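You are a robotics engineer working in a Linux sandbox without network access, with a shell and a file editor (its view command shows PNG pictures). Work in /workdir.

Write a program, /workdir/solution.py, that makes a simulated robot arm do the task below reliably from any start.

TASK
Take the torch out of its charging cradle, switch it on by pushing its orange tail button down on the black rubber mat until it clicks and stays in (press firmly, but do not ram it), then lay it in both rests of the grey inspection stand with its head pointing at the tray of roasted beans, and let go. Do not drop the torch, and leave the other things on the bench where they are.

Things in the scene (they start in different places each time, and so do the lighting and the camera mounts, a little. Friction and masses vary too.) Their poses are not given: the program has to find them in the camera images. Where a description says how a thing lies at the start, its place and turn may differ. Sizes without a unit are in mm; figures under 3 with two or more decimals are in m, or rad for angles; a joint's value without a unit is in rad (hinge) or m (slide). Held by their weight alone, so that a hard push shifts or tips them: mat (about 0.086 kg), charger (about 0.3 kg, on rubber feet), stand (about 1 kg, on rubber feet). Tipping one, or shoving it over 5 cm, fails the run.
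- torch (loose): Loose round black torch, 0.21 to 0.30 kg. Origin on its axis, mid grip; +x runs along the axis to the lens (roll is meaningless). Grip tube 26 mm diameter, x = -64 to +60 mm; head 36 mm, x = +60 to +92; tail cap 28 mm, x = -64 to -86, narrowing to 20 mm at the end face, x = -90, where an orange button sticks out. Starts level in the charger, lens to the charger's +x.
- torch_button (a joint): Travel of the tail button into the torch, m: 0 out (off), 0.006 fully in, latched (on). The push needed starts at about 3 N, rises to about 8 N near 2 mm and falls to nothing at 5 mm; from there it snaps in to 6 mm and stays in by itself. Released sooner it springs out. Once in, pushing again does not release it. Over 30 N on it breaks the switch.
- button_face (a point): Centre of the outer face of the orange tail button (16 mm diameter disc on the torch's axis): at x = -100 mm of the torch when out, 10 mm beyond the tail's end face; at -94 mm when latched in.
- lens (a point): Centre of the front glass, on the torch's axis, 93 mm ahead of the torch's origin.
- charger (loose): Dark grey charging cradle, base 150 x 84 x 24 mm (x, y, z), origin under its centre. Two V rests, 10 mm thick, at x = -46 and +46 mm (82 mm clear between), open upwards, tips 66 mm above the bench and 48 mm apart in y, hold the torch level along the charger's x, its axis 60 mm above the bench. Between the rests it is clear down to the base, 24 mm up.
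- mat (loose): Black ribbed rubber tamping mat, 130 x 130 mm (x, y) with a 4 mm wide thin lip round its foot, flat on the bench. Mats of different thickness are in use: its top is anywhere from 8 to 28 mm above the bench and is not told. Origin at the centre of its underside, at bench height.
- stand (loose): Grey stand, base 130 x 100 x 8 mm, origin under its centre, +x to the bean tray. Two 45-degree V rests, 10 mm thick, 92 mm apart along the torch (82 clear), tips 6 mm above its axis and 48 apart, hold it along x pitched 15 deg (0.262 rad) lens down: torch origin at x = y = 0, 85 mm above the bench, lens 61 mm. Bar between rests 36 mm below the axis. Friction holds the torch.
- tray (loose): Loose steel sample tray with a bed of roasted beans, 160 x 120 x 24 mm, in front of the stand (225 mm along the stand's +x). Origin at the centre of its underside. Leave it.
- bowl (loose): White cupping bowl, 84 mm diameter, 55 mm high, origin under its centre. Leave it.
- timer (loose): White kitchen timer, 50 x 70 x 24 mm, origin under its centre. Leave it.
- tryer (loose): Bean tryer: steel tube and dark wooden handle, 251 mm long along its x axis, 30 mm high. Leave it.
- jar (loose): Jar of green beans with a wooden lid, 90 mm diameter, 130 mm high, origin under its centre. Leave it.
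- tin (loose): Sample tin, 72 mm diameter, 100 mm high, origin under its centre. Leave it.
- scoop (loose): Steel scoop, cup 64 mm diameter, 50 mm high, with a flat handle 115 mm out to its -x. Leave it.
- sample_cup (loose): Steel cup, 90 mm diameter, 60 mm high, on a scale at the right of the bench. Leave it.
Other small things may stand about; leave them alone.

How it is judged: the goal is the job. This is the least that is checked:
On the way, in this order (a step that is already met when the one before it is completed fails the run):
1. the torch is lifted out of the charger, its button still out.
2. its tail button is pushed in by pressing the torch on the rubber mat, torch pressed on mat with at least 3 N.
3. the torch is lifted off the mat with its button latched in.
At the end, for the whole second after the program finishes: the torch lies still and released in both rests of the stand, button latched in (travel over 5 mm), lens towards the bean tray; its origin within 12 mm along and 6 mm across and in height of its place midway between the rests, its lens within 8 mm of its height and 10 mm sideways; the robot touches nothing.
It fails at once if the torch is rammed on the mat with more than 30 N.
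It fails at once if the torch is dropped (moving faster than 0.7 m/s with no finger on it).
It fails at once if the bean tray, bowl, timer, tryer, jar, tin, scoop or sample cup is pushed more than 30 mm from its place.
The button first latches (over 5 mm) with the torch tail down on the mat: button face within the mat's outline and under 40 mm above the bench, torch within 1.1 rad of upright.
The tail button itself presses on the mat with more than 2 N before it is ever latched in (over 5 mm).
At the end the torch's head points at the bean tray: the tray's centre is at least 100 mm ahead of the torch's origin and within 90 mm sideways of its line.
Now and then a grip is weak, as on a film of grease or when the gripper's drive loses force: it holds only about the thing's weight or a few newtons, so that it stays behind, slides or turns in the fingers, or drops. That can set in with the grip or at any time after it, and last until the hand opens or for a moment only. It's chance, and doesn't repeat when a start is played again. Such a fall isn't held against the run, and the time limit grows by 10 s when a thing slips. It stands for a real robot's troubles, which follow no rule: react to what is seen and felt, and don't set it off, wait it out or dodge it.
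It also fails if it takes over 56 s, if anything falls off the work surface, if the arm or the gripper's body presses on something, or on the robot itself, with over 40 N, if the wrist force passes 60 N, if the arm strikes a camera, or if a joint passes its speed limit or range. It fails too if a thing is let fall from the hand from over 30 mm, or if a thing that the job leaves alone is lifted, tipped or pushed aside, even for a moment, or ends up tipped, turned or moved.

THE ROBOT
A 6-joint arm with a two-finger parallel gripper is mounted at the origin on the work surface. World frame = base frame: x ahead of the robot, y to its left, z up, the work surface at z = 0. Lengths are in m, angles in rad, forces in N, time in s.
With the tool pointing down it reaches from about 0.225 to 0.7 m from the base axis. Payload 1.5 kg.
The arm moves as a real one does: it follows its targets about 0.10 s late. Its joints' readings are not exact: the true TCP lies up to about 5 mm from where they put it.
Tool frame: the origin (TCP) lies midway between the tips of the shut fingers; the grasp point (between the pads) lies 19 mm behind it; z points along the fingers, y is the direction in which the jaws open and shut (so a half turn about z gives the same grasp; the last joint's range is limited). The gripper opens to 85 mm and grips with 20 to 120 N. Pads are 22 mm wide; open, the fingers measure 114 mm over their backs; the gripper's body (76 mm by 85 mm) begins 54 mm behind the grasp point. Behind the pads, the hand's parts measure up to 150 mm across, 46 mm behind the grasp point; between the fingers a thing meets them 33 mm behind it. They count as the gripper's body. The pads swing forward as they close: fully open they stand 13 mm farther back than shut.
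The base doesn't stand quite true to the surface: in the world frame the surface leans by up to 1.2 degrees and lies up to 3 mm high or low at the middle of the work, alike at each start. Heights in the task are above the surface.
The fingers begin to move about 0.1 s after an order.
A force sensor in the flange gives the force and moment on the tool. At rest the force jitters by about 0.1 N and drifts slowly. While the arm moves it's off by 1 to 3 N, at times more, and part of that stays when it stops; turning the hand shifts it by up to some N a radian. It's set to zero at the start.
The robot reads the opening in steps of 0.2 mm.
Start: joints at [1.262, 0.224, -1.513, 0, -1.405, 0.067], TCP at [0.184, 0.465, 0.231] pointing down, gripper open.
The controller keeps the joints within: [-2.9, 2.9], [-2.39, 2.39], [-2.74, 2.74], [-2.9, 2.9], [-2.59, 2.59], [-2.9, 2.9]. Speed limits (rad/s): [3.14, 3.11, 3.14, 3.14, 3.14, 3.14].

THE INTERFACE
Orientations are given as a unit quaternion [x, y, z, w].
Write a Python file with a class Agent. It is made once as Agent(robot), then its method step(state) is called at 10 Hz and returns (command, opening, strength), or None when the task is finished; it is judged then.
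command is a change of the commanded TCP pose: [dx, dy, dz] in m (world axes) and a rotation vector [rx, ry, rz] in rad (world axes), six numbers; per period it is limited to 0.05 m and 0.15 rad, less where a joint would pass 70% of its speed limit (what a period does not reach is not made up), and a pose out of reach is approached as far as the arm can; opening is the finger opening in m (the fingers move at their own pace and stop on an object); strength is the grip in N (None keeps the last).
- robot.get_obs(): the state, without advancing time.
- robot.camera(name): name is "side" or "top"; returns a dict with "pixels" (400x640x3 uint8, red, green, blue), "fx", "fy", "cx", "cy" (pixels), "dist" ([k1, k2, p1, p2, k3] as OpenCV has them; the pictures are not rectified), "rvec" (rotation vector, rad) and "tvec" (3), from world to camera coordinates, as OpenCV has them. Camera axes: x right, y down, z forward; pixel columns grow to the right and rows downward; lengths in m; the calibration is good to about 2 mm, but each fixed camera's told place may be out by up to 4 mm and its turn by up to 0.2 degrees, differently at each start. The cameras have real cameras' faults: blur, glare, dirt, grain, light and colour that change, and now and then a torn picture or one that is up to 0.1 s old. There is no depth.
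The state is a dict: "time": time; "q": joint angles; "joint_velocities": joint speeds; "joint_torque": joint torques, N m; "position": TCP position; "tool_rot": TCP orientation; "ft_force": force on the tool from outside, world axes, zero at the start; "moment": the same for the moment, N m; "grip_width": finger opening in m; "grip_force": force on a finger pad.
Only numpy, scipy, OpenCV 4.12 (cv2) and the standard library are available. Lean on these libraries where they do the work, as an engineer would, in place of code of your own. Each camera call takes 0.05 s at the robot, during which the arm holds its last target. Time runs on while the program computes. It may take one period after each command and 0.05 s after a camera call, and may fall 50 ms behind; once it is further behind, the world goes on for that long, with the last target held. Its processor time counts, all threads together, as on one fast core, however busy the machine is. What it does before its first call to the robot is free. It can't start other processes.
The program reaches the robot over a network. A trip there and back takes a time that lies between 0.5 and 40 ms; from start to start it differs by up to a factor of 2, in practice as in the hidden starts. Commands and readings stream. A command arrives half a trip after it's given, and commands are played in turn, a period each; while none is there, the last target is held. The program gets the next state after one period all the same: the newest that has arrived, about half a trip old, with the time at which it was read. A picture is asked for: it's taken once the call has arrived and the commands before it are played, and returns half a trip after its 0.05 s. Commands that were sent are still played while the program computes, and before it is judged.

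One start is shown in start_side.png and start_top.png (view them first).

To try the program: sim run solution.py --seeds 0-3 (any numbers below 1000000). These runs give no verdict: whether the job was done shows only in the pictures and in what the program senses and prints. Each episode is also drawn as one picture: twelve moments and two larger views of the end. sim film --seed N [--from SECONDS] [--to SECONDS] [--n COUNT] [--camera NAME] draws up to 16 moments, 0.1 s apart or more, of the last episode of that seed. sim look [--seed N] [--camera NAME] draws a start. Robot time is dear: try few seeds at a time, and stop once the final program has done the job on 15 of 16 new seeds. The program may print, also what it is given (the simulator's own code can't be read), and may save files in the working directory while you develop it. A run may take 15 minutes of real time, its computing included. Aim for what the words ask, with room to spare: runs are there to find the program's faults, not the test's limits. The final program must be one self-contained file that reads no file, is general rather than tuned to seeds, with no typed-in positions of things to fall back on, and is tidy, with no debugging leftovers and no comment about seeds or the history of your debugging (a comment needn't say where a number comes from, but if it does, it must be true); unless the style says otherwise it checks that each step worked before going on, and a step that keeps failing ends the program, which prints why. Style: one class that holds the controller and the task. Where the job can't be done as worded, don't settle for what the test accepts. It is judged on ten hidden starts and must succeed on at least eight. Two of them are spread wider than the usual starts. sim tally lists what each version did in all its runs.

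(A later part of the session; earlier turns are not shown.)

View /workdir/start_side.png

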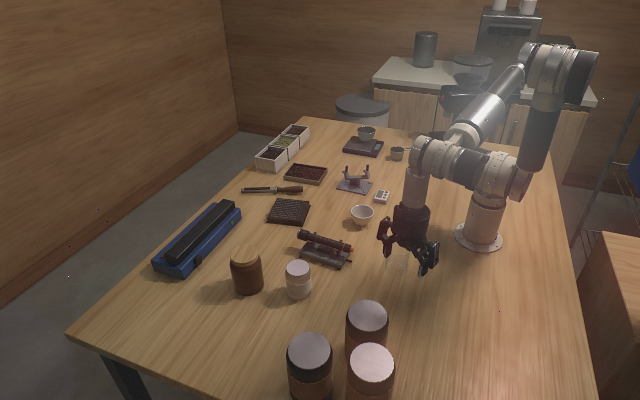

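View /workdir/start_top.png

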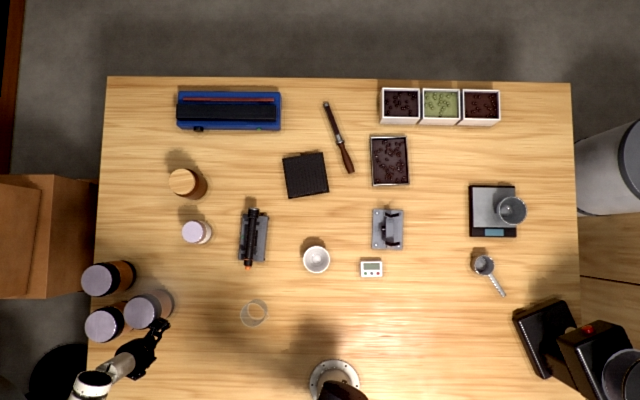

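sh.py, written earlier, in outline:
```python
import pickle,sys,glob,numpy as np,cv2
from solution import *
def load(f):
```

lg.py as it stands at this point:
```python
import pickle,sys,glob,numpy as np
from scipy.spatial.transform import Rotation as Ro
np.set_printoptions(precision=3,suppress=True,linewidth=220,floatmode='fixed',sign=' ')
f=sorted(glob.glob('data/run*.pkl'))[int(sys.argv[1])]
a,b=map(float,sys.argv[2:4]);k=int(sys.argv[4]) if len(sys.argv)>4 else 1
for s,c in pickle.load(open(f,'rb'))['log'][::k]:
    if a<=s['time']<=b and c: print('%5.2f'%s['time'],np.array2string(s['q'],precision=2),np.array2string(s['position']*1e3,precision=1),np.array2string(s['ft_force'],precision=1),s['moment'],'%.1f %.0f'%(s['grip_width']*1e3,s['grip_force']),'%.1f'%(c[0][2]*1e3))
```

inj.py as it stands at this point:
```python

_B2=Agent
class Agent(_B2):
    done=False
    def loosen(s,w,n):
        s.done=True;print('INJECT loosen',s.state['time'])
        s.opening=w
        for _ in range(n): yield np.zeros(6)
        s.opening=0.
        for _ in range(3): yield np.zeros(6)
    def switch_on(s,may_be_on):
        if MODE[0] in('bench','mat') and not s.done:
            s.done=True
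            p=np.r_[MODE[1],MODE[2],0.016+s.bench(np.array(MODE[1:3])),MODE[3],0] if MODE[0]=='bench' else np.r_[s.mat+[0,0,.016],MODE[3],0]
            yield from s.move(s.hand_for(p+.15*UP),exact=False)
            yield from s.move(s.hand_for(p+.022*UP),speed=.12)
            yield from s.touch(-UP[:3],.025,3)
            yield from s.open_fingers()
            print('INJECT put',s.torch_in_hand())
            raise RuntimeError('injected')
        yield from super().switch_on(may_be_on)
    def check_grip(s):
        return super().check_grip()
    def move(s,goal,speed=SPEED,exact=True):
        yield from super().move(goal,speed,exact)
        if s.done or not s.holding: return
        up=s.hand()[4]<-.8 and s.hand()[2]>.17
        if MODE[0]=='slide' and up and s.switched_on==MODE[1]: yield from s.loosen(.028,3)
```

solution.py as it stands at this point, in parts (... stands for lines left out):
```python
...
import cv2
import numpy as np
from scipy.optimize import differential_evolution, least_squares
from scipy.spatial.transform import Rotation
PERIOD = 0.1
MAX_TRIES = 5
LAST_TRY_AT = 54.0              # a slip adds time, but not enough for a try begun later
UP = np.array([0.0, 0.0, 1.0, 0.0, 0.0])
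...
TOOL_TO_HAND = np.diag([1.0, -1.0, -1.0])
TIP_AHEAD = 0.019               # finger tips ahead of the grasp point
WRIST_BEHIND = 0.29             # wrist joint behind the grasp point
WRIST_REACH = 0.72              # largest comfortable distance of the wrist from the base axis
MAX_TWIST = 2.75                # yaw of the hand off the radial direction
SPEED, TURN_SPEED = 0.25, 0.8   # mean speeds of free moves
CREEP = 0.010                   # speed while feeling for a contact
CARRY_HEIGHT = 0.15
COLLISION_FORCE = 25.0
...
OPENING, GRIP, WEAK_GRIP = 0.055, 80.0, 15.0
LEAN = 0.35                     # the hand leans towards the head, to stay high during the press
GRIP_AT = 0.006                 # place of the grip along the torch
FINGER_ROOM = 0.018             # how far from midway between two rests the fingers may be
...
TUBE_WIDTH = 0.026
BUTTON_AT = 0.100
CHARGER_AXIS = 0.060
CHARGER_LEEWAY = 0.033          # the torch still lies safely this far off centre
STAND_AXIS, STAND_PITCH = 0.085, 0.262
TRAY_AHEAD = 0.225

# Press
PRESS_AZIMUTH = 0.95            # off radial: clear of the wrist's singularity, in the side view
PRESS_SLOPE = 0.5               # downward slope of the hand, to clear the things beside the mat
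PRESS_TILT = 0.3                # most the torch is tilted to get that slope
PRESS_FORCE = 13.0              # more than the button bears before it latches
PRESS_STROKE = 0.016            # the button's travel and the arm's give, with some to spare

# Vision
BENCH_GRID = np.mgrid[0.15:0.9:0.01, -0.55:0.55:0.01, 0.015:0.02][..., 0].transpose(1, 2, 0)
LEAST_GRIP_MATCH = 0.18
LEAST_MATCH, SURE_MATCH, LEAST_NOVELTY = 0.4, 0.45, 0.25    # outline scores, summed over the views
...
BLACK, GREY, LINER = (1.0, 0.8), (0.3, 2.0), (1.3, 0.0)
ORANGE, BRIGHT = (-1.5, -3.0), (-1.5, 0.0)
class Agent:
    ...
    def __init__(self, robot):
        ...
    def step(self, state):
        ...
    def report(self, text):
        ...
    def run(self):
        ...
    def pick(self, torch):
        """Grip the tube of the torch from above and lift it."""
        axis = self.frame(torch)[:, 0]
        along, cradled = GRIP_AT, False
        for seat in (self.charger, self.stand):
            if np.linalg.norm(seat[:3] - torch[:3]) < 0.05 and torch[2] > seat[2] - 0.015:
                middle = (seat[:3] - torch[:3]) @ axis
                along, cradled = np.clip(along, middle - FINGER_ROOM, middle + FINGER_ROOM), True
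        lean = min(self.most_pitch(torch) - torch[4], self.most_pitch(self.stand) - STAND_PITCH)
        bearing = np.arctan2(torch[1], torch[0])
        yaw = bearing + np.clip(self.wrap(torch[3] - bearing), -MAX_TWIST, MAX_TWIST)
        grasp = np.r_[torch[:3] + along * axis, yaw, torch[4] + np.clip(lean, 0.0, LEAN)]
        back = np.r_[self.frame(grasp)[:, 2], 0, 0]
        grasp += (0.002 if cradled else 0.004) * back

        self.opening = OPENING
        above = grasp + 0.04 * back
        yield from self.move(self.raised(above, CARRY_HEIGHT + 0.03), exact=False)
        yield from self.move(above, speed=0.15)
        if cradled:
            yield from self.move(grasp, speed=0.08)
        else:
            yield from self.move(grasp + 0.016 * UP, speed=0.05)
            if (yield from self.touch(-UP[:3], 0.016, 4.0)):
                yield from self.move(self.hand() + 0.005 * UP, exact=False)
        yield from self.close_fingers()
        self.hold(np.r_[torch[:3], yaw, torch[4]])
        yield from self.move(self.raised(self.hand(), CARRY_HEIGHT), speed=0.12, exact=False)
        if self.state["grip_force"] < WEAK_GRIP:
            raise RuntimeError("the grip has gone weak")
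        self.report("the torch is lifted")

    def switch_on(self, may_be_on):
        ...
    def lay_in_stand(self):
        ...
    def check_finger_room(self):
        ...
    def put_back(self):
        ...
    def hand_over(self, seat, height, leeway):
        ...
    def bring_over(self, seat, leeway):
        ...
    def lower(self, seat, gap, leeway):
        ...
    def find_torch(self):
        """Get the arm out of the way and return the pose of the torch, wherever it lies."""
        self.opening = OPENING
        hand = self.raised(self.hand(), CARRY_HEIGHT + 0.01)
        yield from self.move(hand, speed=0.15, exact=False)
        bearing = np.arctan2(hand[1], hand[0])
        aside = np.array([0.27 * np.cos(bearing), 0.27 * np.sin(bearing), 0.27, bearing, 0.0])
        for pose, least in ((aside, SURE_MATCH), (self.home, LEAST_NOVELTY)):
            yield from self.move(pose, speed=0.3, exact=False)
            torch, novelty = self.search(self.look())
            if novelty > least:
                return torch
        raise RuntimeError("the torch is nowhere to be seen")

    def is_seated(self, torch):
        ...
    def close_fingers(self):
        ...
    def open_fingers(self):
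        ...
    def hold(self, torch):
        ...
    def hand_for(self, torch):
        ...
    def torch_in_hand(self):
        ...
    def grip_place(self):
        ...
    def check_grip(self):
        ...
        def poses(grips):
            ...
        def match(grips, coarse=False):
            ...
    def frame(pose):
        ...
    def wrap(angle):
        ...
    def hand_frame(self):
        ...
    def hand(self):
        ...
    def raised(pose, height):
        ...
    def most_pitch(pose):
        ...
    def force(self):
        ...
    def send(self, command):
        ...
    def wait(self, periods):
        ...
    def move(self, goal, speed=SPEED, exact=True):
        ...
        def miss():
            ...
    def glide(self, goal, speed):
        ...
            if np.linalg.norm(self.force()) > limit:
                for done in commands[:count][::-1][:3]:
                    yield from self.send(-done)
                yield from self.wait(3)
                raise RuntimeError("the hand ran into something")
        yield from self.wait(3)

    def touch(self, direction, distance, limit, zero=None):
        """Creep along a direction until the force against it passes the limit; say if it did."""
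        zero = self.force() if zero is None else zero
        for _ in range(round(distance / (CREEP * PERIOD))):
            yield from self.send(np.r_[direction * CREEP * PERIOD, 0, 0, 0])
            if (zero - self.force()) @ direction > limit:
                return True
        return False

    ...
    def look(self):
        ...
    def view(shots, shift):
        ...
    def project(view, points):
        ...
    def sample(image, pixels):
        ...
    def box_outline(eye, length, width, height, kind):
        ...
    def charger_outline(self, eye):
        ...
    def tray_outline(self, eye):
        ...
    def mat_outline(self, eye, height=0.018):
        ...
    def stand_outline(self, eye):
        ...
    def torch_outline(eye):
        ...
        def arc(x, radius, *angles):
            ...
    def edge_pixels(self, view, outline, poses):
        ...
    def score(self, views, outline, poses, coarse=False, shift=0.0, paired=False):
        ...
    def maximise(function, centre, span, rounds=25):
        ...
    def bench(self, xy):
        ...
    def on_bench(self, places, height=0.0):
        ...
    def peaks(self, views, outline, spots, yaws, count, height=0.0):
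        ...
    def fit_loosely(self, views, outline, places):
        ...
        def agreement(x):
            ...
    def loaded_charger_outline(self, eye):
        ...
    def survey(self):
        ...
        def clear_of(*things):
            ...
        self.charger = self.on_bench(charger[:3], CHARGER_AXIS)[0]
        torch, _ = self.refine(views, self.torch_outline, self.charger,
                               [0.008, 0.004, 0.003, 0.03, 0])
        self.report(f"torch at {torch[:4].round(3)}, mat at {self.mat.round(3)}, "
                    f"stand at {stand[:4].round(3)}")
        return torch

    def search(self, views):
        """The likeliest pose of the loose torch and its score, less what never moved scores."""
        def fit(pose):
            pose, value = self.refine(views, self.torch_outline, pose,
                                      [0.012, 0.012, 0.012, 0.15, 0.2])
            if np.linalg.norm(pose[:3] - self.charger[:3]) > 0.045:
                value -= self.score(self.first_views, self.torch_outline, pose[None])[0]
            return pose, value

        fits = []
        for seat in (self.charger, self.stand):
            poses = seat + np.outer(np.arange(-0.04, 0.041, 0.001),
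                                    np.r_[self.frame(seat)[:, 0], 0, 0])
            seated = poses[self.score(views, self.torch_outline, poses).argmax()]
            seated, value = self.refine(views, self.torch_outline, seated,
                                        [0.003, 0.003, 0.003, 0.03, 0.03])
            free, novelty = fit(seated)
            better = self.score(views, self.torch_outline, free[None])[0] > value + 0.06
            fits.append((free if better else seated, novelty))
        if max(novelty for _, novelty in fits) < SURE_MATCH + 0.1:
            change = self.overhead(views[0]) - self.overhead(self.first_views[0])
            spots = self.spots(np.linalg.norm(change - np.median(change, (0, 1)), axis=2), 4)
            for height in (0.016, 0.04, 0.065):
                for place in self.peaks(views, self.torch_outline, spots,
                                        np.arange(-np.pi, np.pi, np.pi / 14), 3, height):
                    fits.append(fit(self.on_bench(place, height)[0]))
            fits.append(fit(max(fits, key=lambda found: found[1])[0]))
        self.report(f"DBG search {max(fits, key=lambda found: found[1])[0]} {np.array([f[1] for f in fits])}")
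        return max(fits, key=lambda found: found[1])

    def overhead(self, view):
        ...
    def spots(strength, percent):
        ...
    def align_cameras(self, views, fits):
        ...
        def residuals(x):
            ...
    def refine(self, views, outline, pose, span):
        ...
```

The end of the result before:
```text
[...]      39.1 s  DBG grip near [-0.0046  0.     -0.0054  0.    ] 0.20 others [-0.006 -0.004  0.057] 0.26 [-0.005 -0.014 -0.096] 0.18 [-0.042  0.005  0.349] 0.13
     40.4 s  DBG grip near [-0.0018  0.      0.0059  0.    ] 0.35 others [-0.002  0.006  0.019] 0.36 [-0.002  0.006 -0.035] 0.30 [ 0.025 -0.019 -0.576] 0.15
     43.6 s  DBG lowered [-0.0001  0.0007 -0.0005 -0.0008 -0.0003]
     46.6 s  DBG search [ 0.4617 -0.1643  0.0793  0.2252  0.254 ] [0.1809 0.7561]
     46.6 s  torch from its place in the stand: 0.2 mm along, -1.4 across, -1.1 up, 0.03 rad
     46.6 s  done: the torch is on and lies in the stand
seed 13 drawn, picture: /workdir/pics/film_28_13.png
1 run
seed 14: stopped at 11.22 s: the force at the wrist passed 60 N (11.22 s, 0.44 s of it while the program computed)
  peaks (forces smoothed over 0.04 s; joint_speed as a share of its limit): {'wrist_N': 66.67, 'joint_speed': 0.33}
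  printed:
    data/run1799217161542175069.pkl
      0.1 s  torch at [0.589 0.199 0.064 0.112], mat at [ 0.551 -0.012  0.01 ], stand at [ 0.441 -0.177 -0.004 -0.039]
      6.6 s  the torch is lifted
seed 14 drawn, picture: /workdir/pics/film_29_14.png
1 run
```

```bash
cd /workdir; python3 - <<'E'
import pickle,glob,numpy as np,cv2
from sh import *
np.set_printoptions(precision=3,suppress=True,linewidth=200)
F=sorted(glob.glob('data/run*.pkl'))
a,L,D=load(F[-2])
for s,c in D['log']:
    if np.linalg.norm(s['ft_force'])>13 or 24<s['time']<26.5: print(round(s['time'],2),s['position'],s['ft_force'],s['grip_width'],c[0][2].round(4))
cv2.imwrite('pics/m.png',np.vstack([np.hstack(l['rgb'])[...,::-1] for l in L[1:3]]))
E
python3 lg.py -1 9.5 12 | tail -5
```

View /workdir/pics/m.png

View /workdir/pics/film_29_14.png

```text
4.88 [0.46  0.305 0.05 ] [ 5.602 -7.78   9.778] 0.023975 0.0
4.98 [0.46  0.305 0.05 ] [ 5.51  -7.756  9.812] 0.023975 0.0
5.08 [0.46  0.305 0.05 ] [ 5.439 -7.636  9.921] 0.023975 0.0046
24.04 [0.524 0.05  0.039] [0.022 0.03  0.536] 0.05495 -0.001
24.14 [0.524 0.05  0.039] [-0.2    0.279 -0.163] 0.05495 -0.001
24.24 [0.524 0.05  0.038] [0.083 0.014 0.288] 0.05495 -0.001
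24.34 [0.524 0.05  0.036] [ 1.143 -0.102  0.241] 0.05495 -0.001
24.44 [0.524 0.05  0.035] [ 0.456 -0.237  0.613] 0.05495 -0.001
24.54 [0.524 0.05  0.034] [ 0.738 -0.443  0.581] 0.05495 -0.001
24.64 [0.524 0.05  0.033] [ 0.701 -0.382  0.08 ] 0.05495 -0.001
24.74 [0.524 0.05  0.032] [ 0.385 -0.551  0.109] 0.05495 -0.001
24.84 [0.524 0.05  0.031] [-0.109  0.045  0.416] 0.05495 -0.001
24.94 [0.524 0.05  0.03 ] [ 0.347  0.49  -0.106] 0.05495 -0.001
25.04 [0.524 0.05  0.029] [0.184 0.058 0.641] 0.05495 -0.001
25.14 [0.524 0.05  0.028] [ 0.67  -0.309  0.81 ] 0.05495 -0.001
25.24 [0.524 0.05  0.027] [ 0.663 -0.633  0.629] 0.05495 -0.001
25.34 [0.524 0.05  0.026] [ 0.682 -0.005  0.723] 0.05495 -0.001
25.44 [0.524 0.05  0.025] [-0.694  0.127  5.488] 0.05495 0.005
25.54 [0.524 0.05  0.025] [-0.892  0.655  8.785] 0.05495 0.0
25.64 [0.524 0.05  0.025] [-0.723  0.098  8.697] 0.05495 0.0
25.74 [0.524 0.05  0.025] [-0.353  0.148  8.813] 0.05495 0.0
25.84 [0.524 0.05  0.025] [-0.506  0.19   8.615] 0.05495 0.0
25.94 [0.524 0.05  0.025] [-0.158  0.225  8.774] 0.05495 0.0
26.04 [0.525 0.05  0.027] [-0.357  3.094 27.213] 0.043225 0.0
26.14 [0.525 0.049 0.028] [-6.293  1.89  36.989] 0.028175 0.0
26.24 [0.526 0.05  0.029] [-0.786  3.89  30.221] 0.023799999999999998 0.0
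26.34 [0.526 0.05  0.029] [-0.57   3.432 30.536] 0.023799999999999998 0.0
26.44 [0.526 0.049 0.029] [-0.155 -0.833 23.95 ] 0.02485 0.0035
26.54 [0.526 0.049 0.029] [ 1.556  0.218 19.076] 0.026075 0.0095
34.67 [0.534 0.076 0.117] [-2.514 -0.667 15.058] 0.023625 0.0
34.77 [0.534 0.076 0.117] [-2.378 -0.842 15.007] 0.023625 0.0038
34.88 [0.534 0.076 0.117] [-2.094 -1.027 14.764] 0.023625 0.01
```

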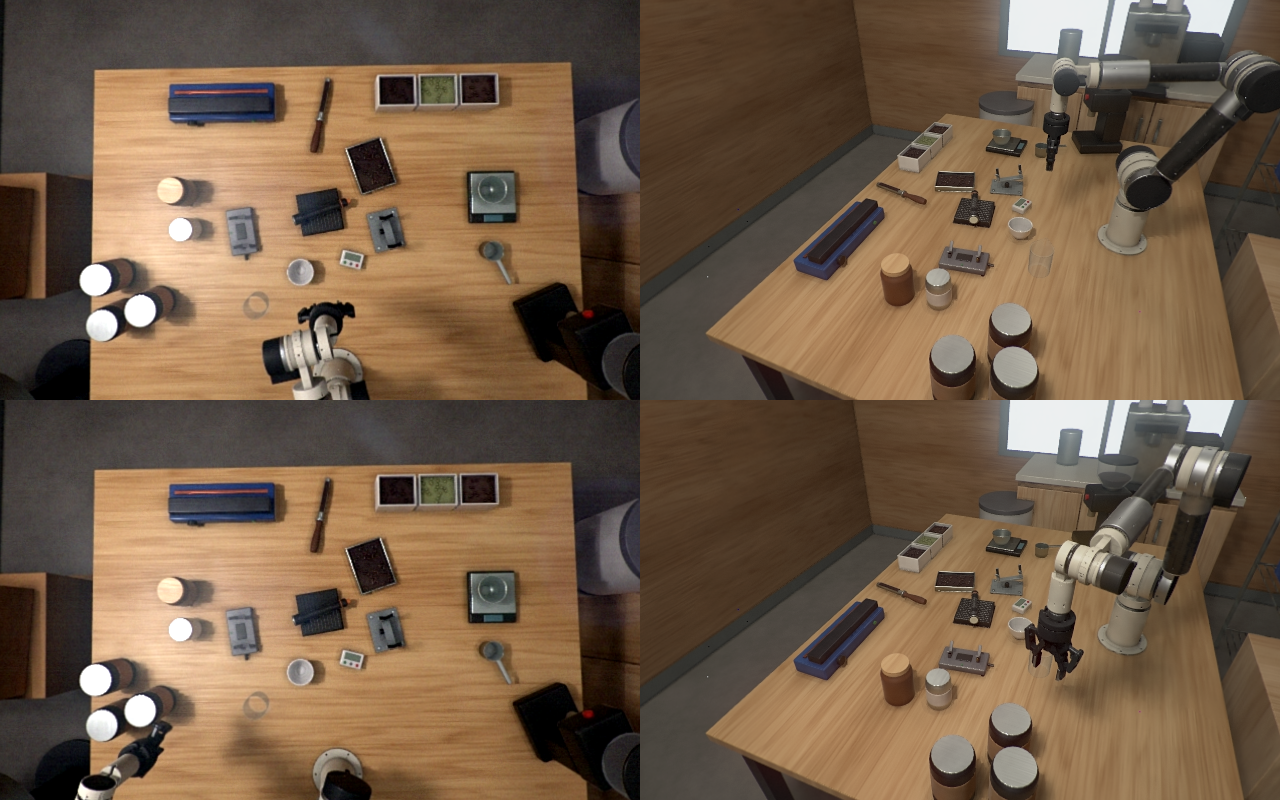

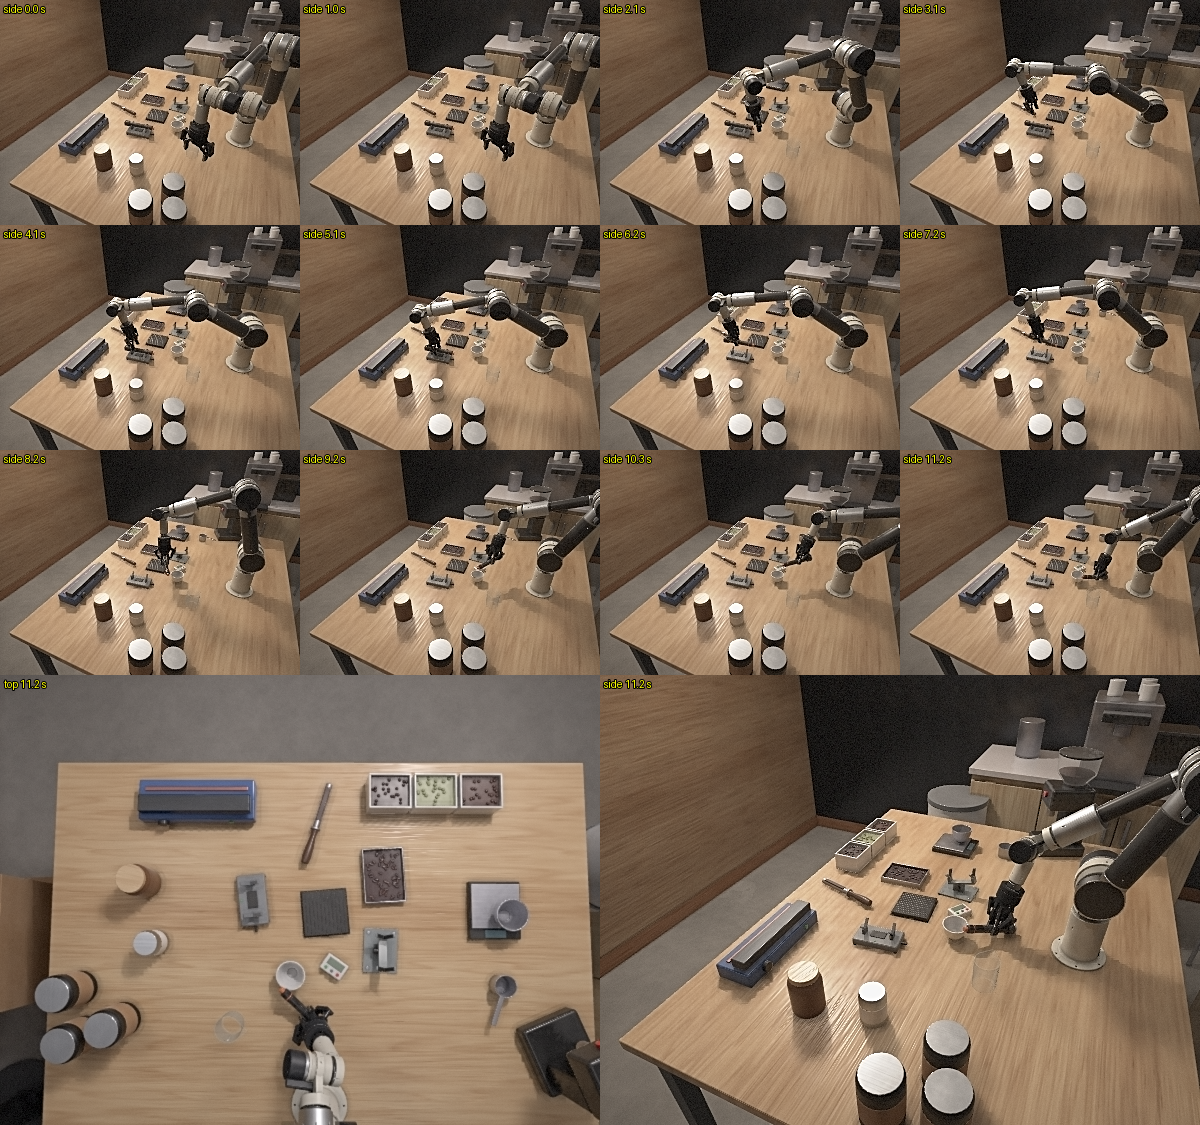

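```bash
cd /workdir; cat > edit.py <<'E'
s=open('solution.py').read()
def between(a,b,new):
    global s
    i=s.index(a);j=s.index(b,i) if b else len(s)
    s=s[:i]+new+s[j:]
def rep(a,b):
    global s
    assert a in s,a
    s=s.replace(a,b)
between("        yield from self.move(above, speed=0.15)","        yield from self.close_fingers()",'''        if cradled:
            yield from self.move(above, speed=0.15)
            yield from self.move(grasp, speed=0.08)
        else:
            yield from self.move(grasp + 0.055 * UP, speed=0.15)
            if (yield from self.touch(-UP[:3], 0.06, 4.0, speed=1.8 * CREEP)):
                # Make room for the pads, which swing forward as they close.
                yield from self.send(np.array([0, 0, 0.012, 0, 0, 0]))
                yield from self.wait(3)
''')
rep("        above = grasp + 0.04 * back\n","        above = grasp + 0.04 * back if cradled else grasp\n")
rep("        grasp += (0.002 if cradled else 0.004) * back\n","        grasp += 0.002 * back\n")
rep("limit, zero=None):","limit, zero=None, speed=CREEP):")
rep("distance / (CREEP * PERIOD)","distance / (speed * PERIOD)")
rep("direction * CREEP * PERIOD","direction * speed * PERIOD")
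rep("PRESS_FORCE = 13.0","PRESS_FORCE = 12.0")
rep('''        for pose, least in ((aside, SURE_MATCH), (self.home, LEAST_NOVELTY)):''','''        for pose, beyond, least in ((aside, 0.29, SURE_MATCH), (self.home, 0.0, LEAST_NOVELTY)):''')
rep("self.search(self.look())","self.search(self.look(), beyond)")
rep('''    def search(self, views):
        """The likeliest pose of the loose torch and its score, less what never moved scores."""''','''    def search(self, views, beyond):
        """The likeliest pose of the loose torch, beyond a radius from the base, and its novelty.

        Novelty is the score less that in the first views, so still look-alikes do not count.
        """''')
rep('''            spots = self.spots(np.linalg.norm(change - np.median(change, (0, 1)), axis=2), 4)
''','''            change = np.linalg.norm(change - np.median(change, axis=(0, 1)), axis=2)
            change[np.linalg.norm(BENCH_GRID, axis=2) < beyond] = np.median(change)
            spots = self.spots(change, 5)
''')
open('solution.py','w').write(s)
E
python3 edit.py
cat > gr2.py <<'E'
from sh import *
np.set_printoptions(precision=3,suppress=True,linewidth=200)
F=sorted(glob.glob('data/run*.pkl'))
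a,L,D=load(F[-2]);a.first_views=L[0]['views'];a.state=L[1]['state'];a.search(L[1]['views'],.29)
n={}
for f in F:
    a,L,D=load(f);a.report=lambda t:0
    for l in L[1:]:
        if not l['holding']:continue
        a.state,a.offset,a.lean=l['state'],l['offset'],l['lean'];a.look=lambda:l['views']
        a.check_grip();s,le=a.grip_place(),a.lean
        for ds,dl in((.03,0),(0,.4),(-.02,-.3)):
            a.offset=l['offset']+[ds,0,0];a.lean=l['lean']+dl
            r=a.check_grip()
            k=('mat' if a.hand()[4]<-.7 else 'level','none' if r is None else 'ok' if abs(a.grip_place()-s)<.005 and abs(a.lean-le)<.09 else 'bad')
            n[k]=n.get(k,0)+1
            if k[1]=='bad':print(f[-10:],l['state']['time'],ds,dl,round(a.grip_place()-s,3),round(a.lean-le,2))
print(n)
E
OMP_NUM_THREADS=1 python3 gr2.py
mk(){ (cat solution.py devtail.py; echo "MODE=$1"; cat inj.py) > $2; }
sed -i 's/p+.022\*UP),speed=.12/p+.035*UP),speed=.12/; s/touch(-UP\[:3\],.025,3)/touch(-UP[:3],.04,3)/' inj.py
mk "('bench',.42,.28,3.2)" d4.py; sim run d4.py --seeds 14
```

```text
 15.6 s  DBG search [ 0.534  0.023  0.017  1.903 -0.031] [ 0.18   0.019  0.451 -0.01   0.031  0.152  0.135  0.22   0.388  0.082 -0.003  0.452]
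799829.pkl 18.3833 0.03 0 -0.0 -0.13
799829.pkl 18.3833 0 0.4 -0.0 -0.13
799829.pkl 18.3833 -0.02 -0.3 -0.0 -0.13
{('level', 'ok'): 72, ('mat', 'ok'): 48, ('level', 'bad'): 3, ('level', 'none'): 3}
seed 14: ran (54.39 s, 2.08 s of it while the program computed)
  peaks (forces smoothed over 0.04 s; joint_speed as a share of its limit): {'wrist_N': 34.28, 'joint_speed': 0.62}
  printed:
    data/run1799217309320924378.pkl
      0.1 s  torch at [0.589 0.199 0.064 0.112], mat at [ 0.551 -0.012  0.01 ], stand at [ 0.441 -0.177 -0.004 -0.039]
      6.8 s  the torch is lifted
    INJECT put [ 0.4199  0.2804  0.0249 -3.0813  0.0005]
     16.2 s  injected
     21.0 s  DBG search [ 0.4224  0.2838  0.0222 -3.0864 -0.0208] [0.2123 0.0144 0.7952 0.5323 0.3954 0.6287 0.4009 0.0088 0.398  0.2948 0.0061 0.7976]
     32.3 s  the torch is lifted
     36.0 s  DBG grip near [ 0.0039 -0.0002 -0.0004  0.    ] 0.43 others [ 0.004 -0.    -0.004] 0.43 [-0.001  0.002  0.005] 0.34 [-0.019 -0.002  0.018] 0.24
     40.1 s  pressed with 17.8 N over 6.4 mm DBG 0.0030
     41.2 s  DBG grip near [-0.0005  0.0002  0.0005  0.    ] 0.41 others [-0.001  0.    -0.004] 0.41 [-0.005  0.003  0.026] 0.32 [-0.023 -0.002  0.018] 0.24
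     44.5 s  DBG grip near [-0.0049  0.      0.01    0.    ] 0.19 others [-0.005  0.011 -0.005] 0.24 [-0.02  -0.014 -0.232] 0.12 [-0.021 -0.015 -0.181] 0.13
     45.8 s  DBG grip near [-0.0004  0.      0.      0.    ] 0.26 others [-0.     0.     0.001] 0.26 [-0.    -0.002  0.035] 0.25 [-0.033 -0.023  0.362] 0.07
     49.8 s  DBG lowered [-0.0001  0.     -0.007   0.0001  0.0002]
     52.6 s  DBG search [ 0.4404 -0.1777  0.0796 -0.0266  0.2503] [0.2069 0.6937]
     52.6 s  torch from its place in the stand: -0.3 mm along, -1.1 across, -1.9 up, 0.01 rad
     52.6 s  done: the torch is on and lies in the stand
seed 14 drawn, picture: /workdir/pics/film_30_14.png
1 run
```

```bash
cd /workdir; python3 - <<'E'
import pickle,glob,numpy as np
np.set_printoptions(precision=4,suppress=True,linewidth=200)
D=pickle.load(open(sorted(glob.glob('data/run*.pkl'))[-1],'rb'))
for s,c in D['log']:
    if c and (np.linalg.norm(s['ft_force'])>16 or 29<s['time']<31.2): print(round(s['time'],2),s['position'],s['ft_force'].round(1),round(s['grip_width'],4),c[0][2].round(4))
E
python3 lg.py -1 21 29 4
```

```text
29.03 [0.422  0.2833 0.0227] [0.5 0.7 0.6] 0.0549 -0.0018
29.13 [0.422  0.2834 0.0209] [0.5 0.1 0.4] 0.0549 -0.0018
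29.23 [0.422  0.2834 0.0191] [0.8 0.2 0.4] 0.0549 -0.0018
29.33 [0.4219 0.2834 0.0173] [0.8 0.7 0.1] 0.0549 -0.0018
29.43 [0.422  0.2834 0.0155] [0.8 0.5 0.1] 0.0549 -0.0018
29.53 [0.4219 0.2834 0.0137] [0.6 0.3 0.6] 0.0549 -0.0018
29.63 [0.422  0.2834 0.0119] [1.  0.1 0.5] 0.0549 -0.0018
29.73 [0.422  0.2834 0.0101] [0.5 1.  0.5] 0.0549 -0.0018
29.83 [0.422  0.2834 0.0083] [0.8 0.9 0.1] 0.0549 -0.0018
29.93 [0.422  0.2834 0.0065] [-0.1 -0.1  2.7] 0.0549 -0.0018
30.03 [0.4224 0.2836 0.0057] [-11.4  -4.1  24.8] 0.0549 0.012
30.13 [0.4225 0.2836 0.0055] [-15.4  -4.7  28.8] 0.0549 0.0
30.23 [0.4216 0.2827 0.0085] [ 0.1  0.3 -0.3] 0.0549 0.0
30.33 [0.421  0.282  0.0108] [ 0.4  1.3 -0.2] 0.0549 0.0
30.43 [0.4207 0.2816 0.0116] [ 0.4  0.9 -0.1] 0.0549 0.0
30.53 [0.4206 0.2815 0.0121] [ 0.6  0.9 -0.3] 0.0549 0.0
30.63 [0.4207 0.2817 0.0128] [1.2 0.3 0. ] 0.043 0.0
30.73 [0.4215 0.2823 0.0138] [ 0.7 -4.6  3.1] 0.028 0.0
30.83 [0.4216 0.2824 0.0142] [ 0.5  0.1 -1.3] 0.0234 0.0
30.93 [0.4216 0.2824 0.0142] [ 0.7 -0.1 -1.1] 0.0234 0.0
31.03 [0.4216 0.2824 0.0142] [ 0.7 -0.2 -1.3] 0.0234 0.0033
31.13 [0.4218 0.2829 0.0147] [ 0.9  0.8 -2.9] 0.0234 0.009
22.63 [ 0.72 -0.43 -2.07  0.00 -1.52  0.08] [ 224.4  154.1  249.1] [-0.1 -0.3 -0.4] [-0.011  0.022 -0.000] 54.9 0 -2.0
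23.03 [ 0.72 -0.33 -2.02  0.00 -1.50 -0.10] [ 241.4  167.1  241.0] [-0.2 -0.3  0.2] [ 0.021 -0.016  0.004] 54.9 0 -3.2
23.43 [ 0.72 -0.19 -1.95 -0.03 -1.47 -0.39] [ 269.3  183.2  228.0] [-2.7 -0.3 -0.6] [ 0.049 -0.044  0.000] 54.9 0 -3.9
23.83 [ 0.76 -0.05 -1.87 -0.09 -1.43 -0.74] [ 303.1  204.1  212.2] [-0.5  0.1 -0.2] [ 0.096 -0.014  0.001] 54.9 0 -4.1
24.23 [ 0.81  0.04 -1.83 -0.19 -1.35 -1.14] [ 339.5  226.5  195.3] [-0.1  0.5  0.6] [ 0.128  0.040 -0.003] 54.9 0 -3.9
24.63 [ 0.83  0.08 -1.84 -0.27 -1.21 -1.55] [ 376.6  251.5  183.5] [ 0.2 -0.8  0.0] [ 0.110  0.133  0.011] 54.9 0 -3.1
25.03 [ 0.82  0.09 -1.88 -0.30 -1.05 -1.94] [ 402.0  272.8  171.1] [ 1.4  0.5 -0.6] [ 0.054  0.198  0.010] 54.9 0 -1.9
25.43 [ 0.80  0.09 -1.90 -0.28 -0.94 -2.22] [ 418.9  283.4  164.8] [ 0.8 -0.0 -1.0] [ 0.001  0.211  0.010] 54.9 0 -0.2
25.83 [ 0.79  0.09 -1.91 -0.28 -0.92 -2.27] [ 421.5  284.1  162.4] [-0.4  0.8  0.1] [-0.026  0.218  0.001] 54.9 0 -5.6
26.23 [ 0.79  0.14 -1.96 -0.30 -0.82 -2.23] [ 421.1  284.4  122.7] [ 1.7  1.2  0.7] [-0.015  0.221  0.024] 54.9 0 -19.8
26.63 [ 0.78  0.24 -2.01 -0.35 -0.67 -2.16] [ 420.6  282.7   59.9] [ 1.0  0.9 -0.1] [-0.032  0.233  0.023] 54.9 0 0.0
27.03 [ 0.78  0.24 -2.02 -0.36 -0.66 -2.16] [ 422.6  284.1   60.0] [ 0.5  0.3 -0.1] [-0.009  0.201  0.010] 54.9 0 -1.8
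27.43 [ 0.78  0.26 -2.02 -0.36 -0.65 -2.15] [ 421.9  283.6   51.6] [ 1.3  1.1  0.4] [-0.028  0.225  0.041] 54.9 0 -1.8
27.83 [ 0.78  0.27 -2.03 -0.37 -0.63 -2.13] [ 422.0  283.3   44.3] [-0.4  0.8  0.2] [-0.024  0.211  0.007] 54.9 0 -1.8
28.23 [ 0.78  0.28 -2.03 -0.38 -0.61 -2.12] [ 421.9  283.4   37.1] [ 0.7  0.8  0.6] [-0.031  0.215  0.016] 54.9 0 -1.8
28.63 [ 0.78  0.30 -2.04 -0.39 -0.59 -2.11] [ 422.0  283.3   29.9] [ 0.9  0.1  0.6] [-0.031  0.218  0.019] 54.9 0 -1.8
```

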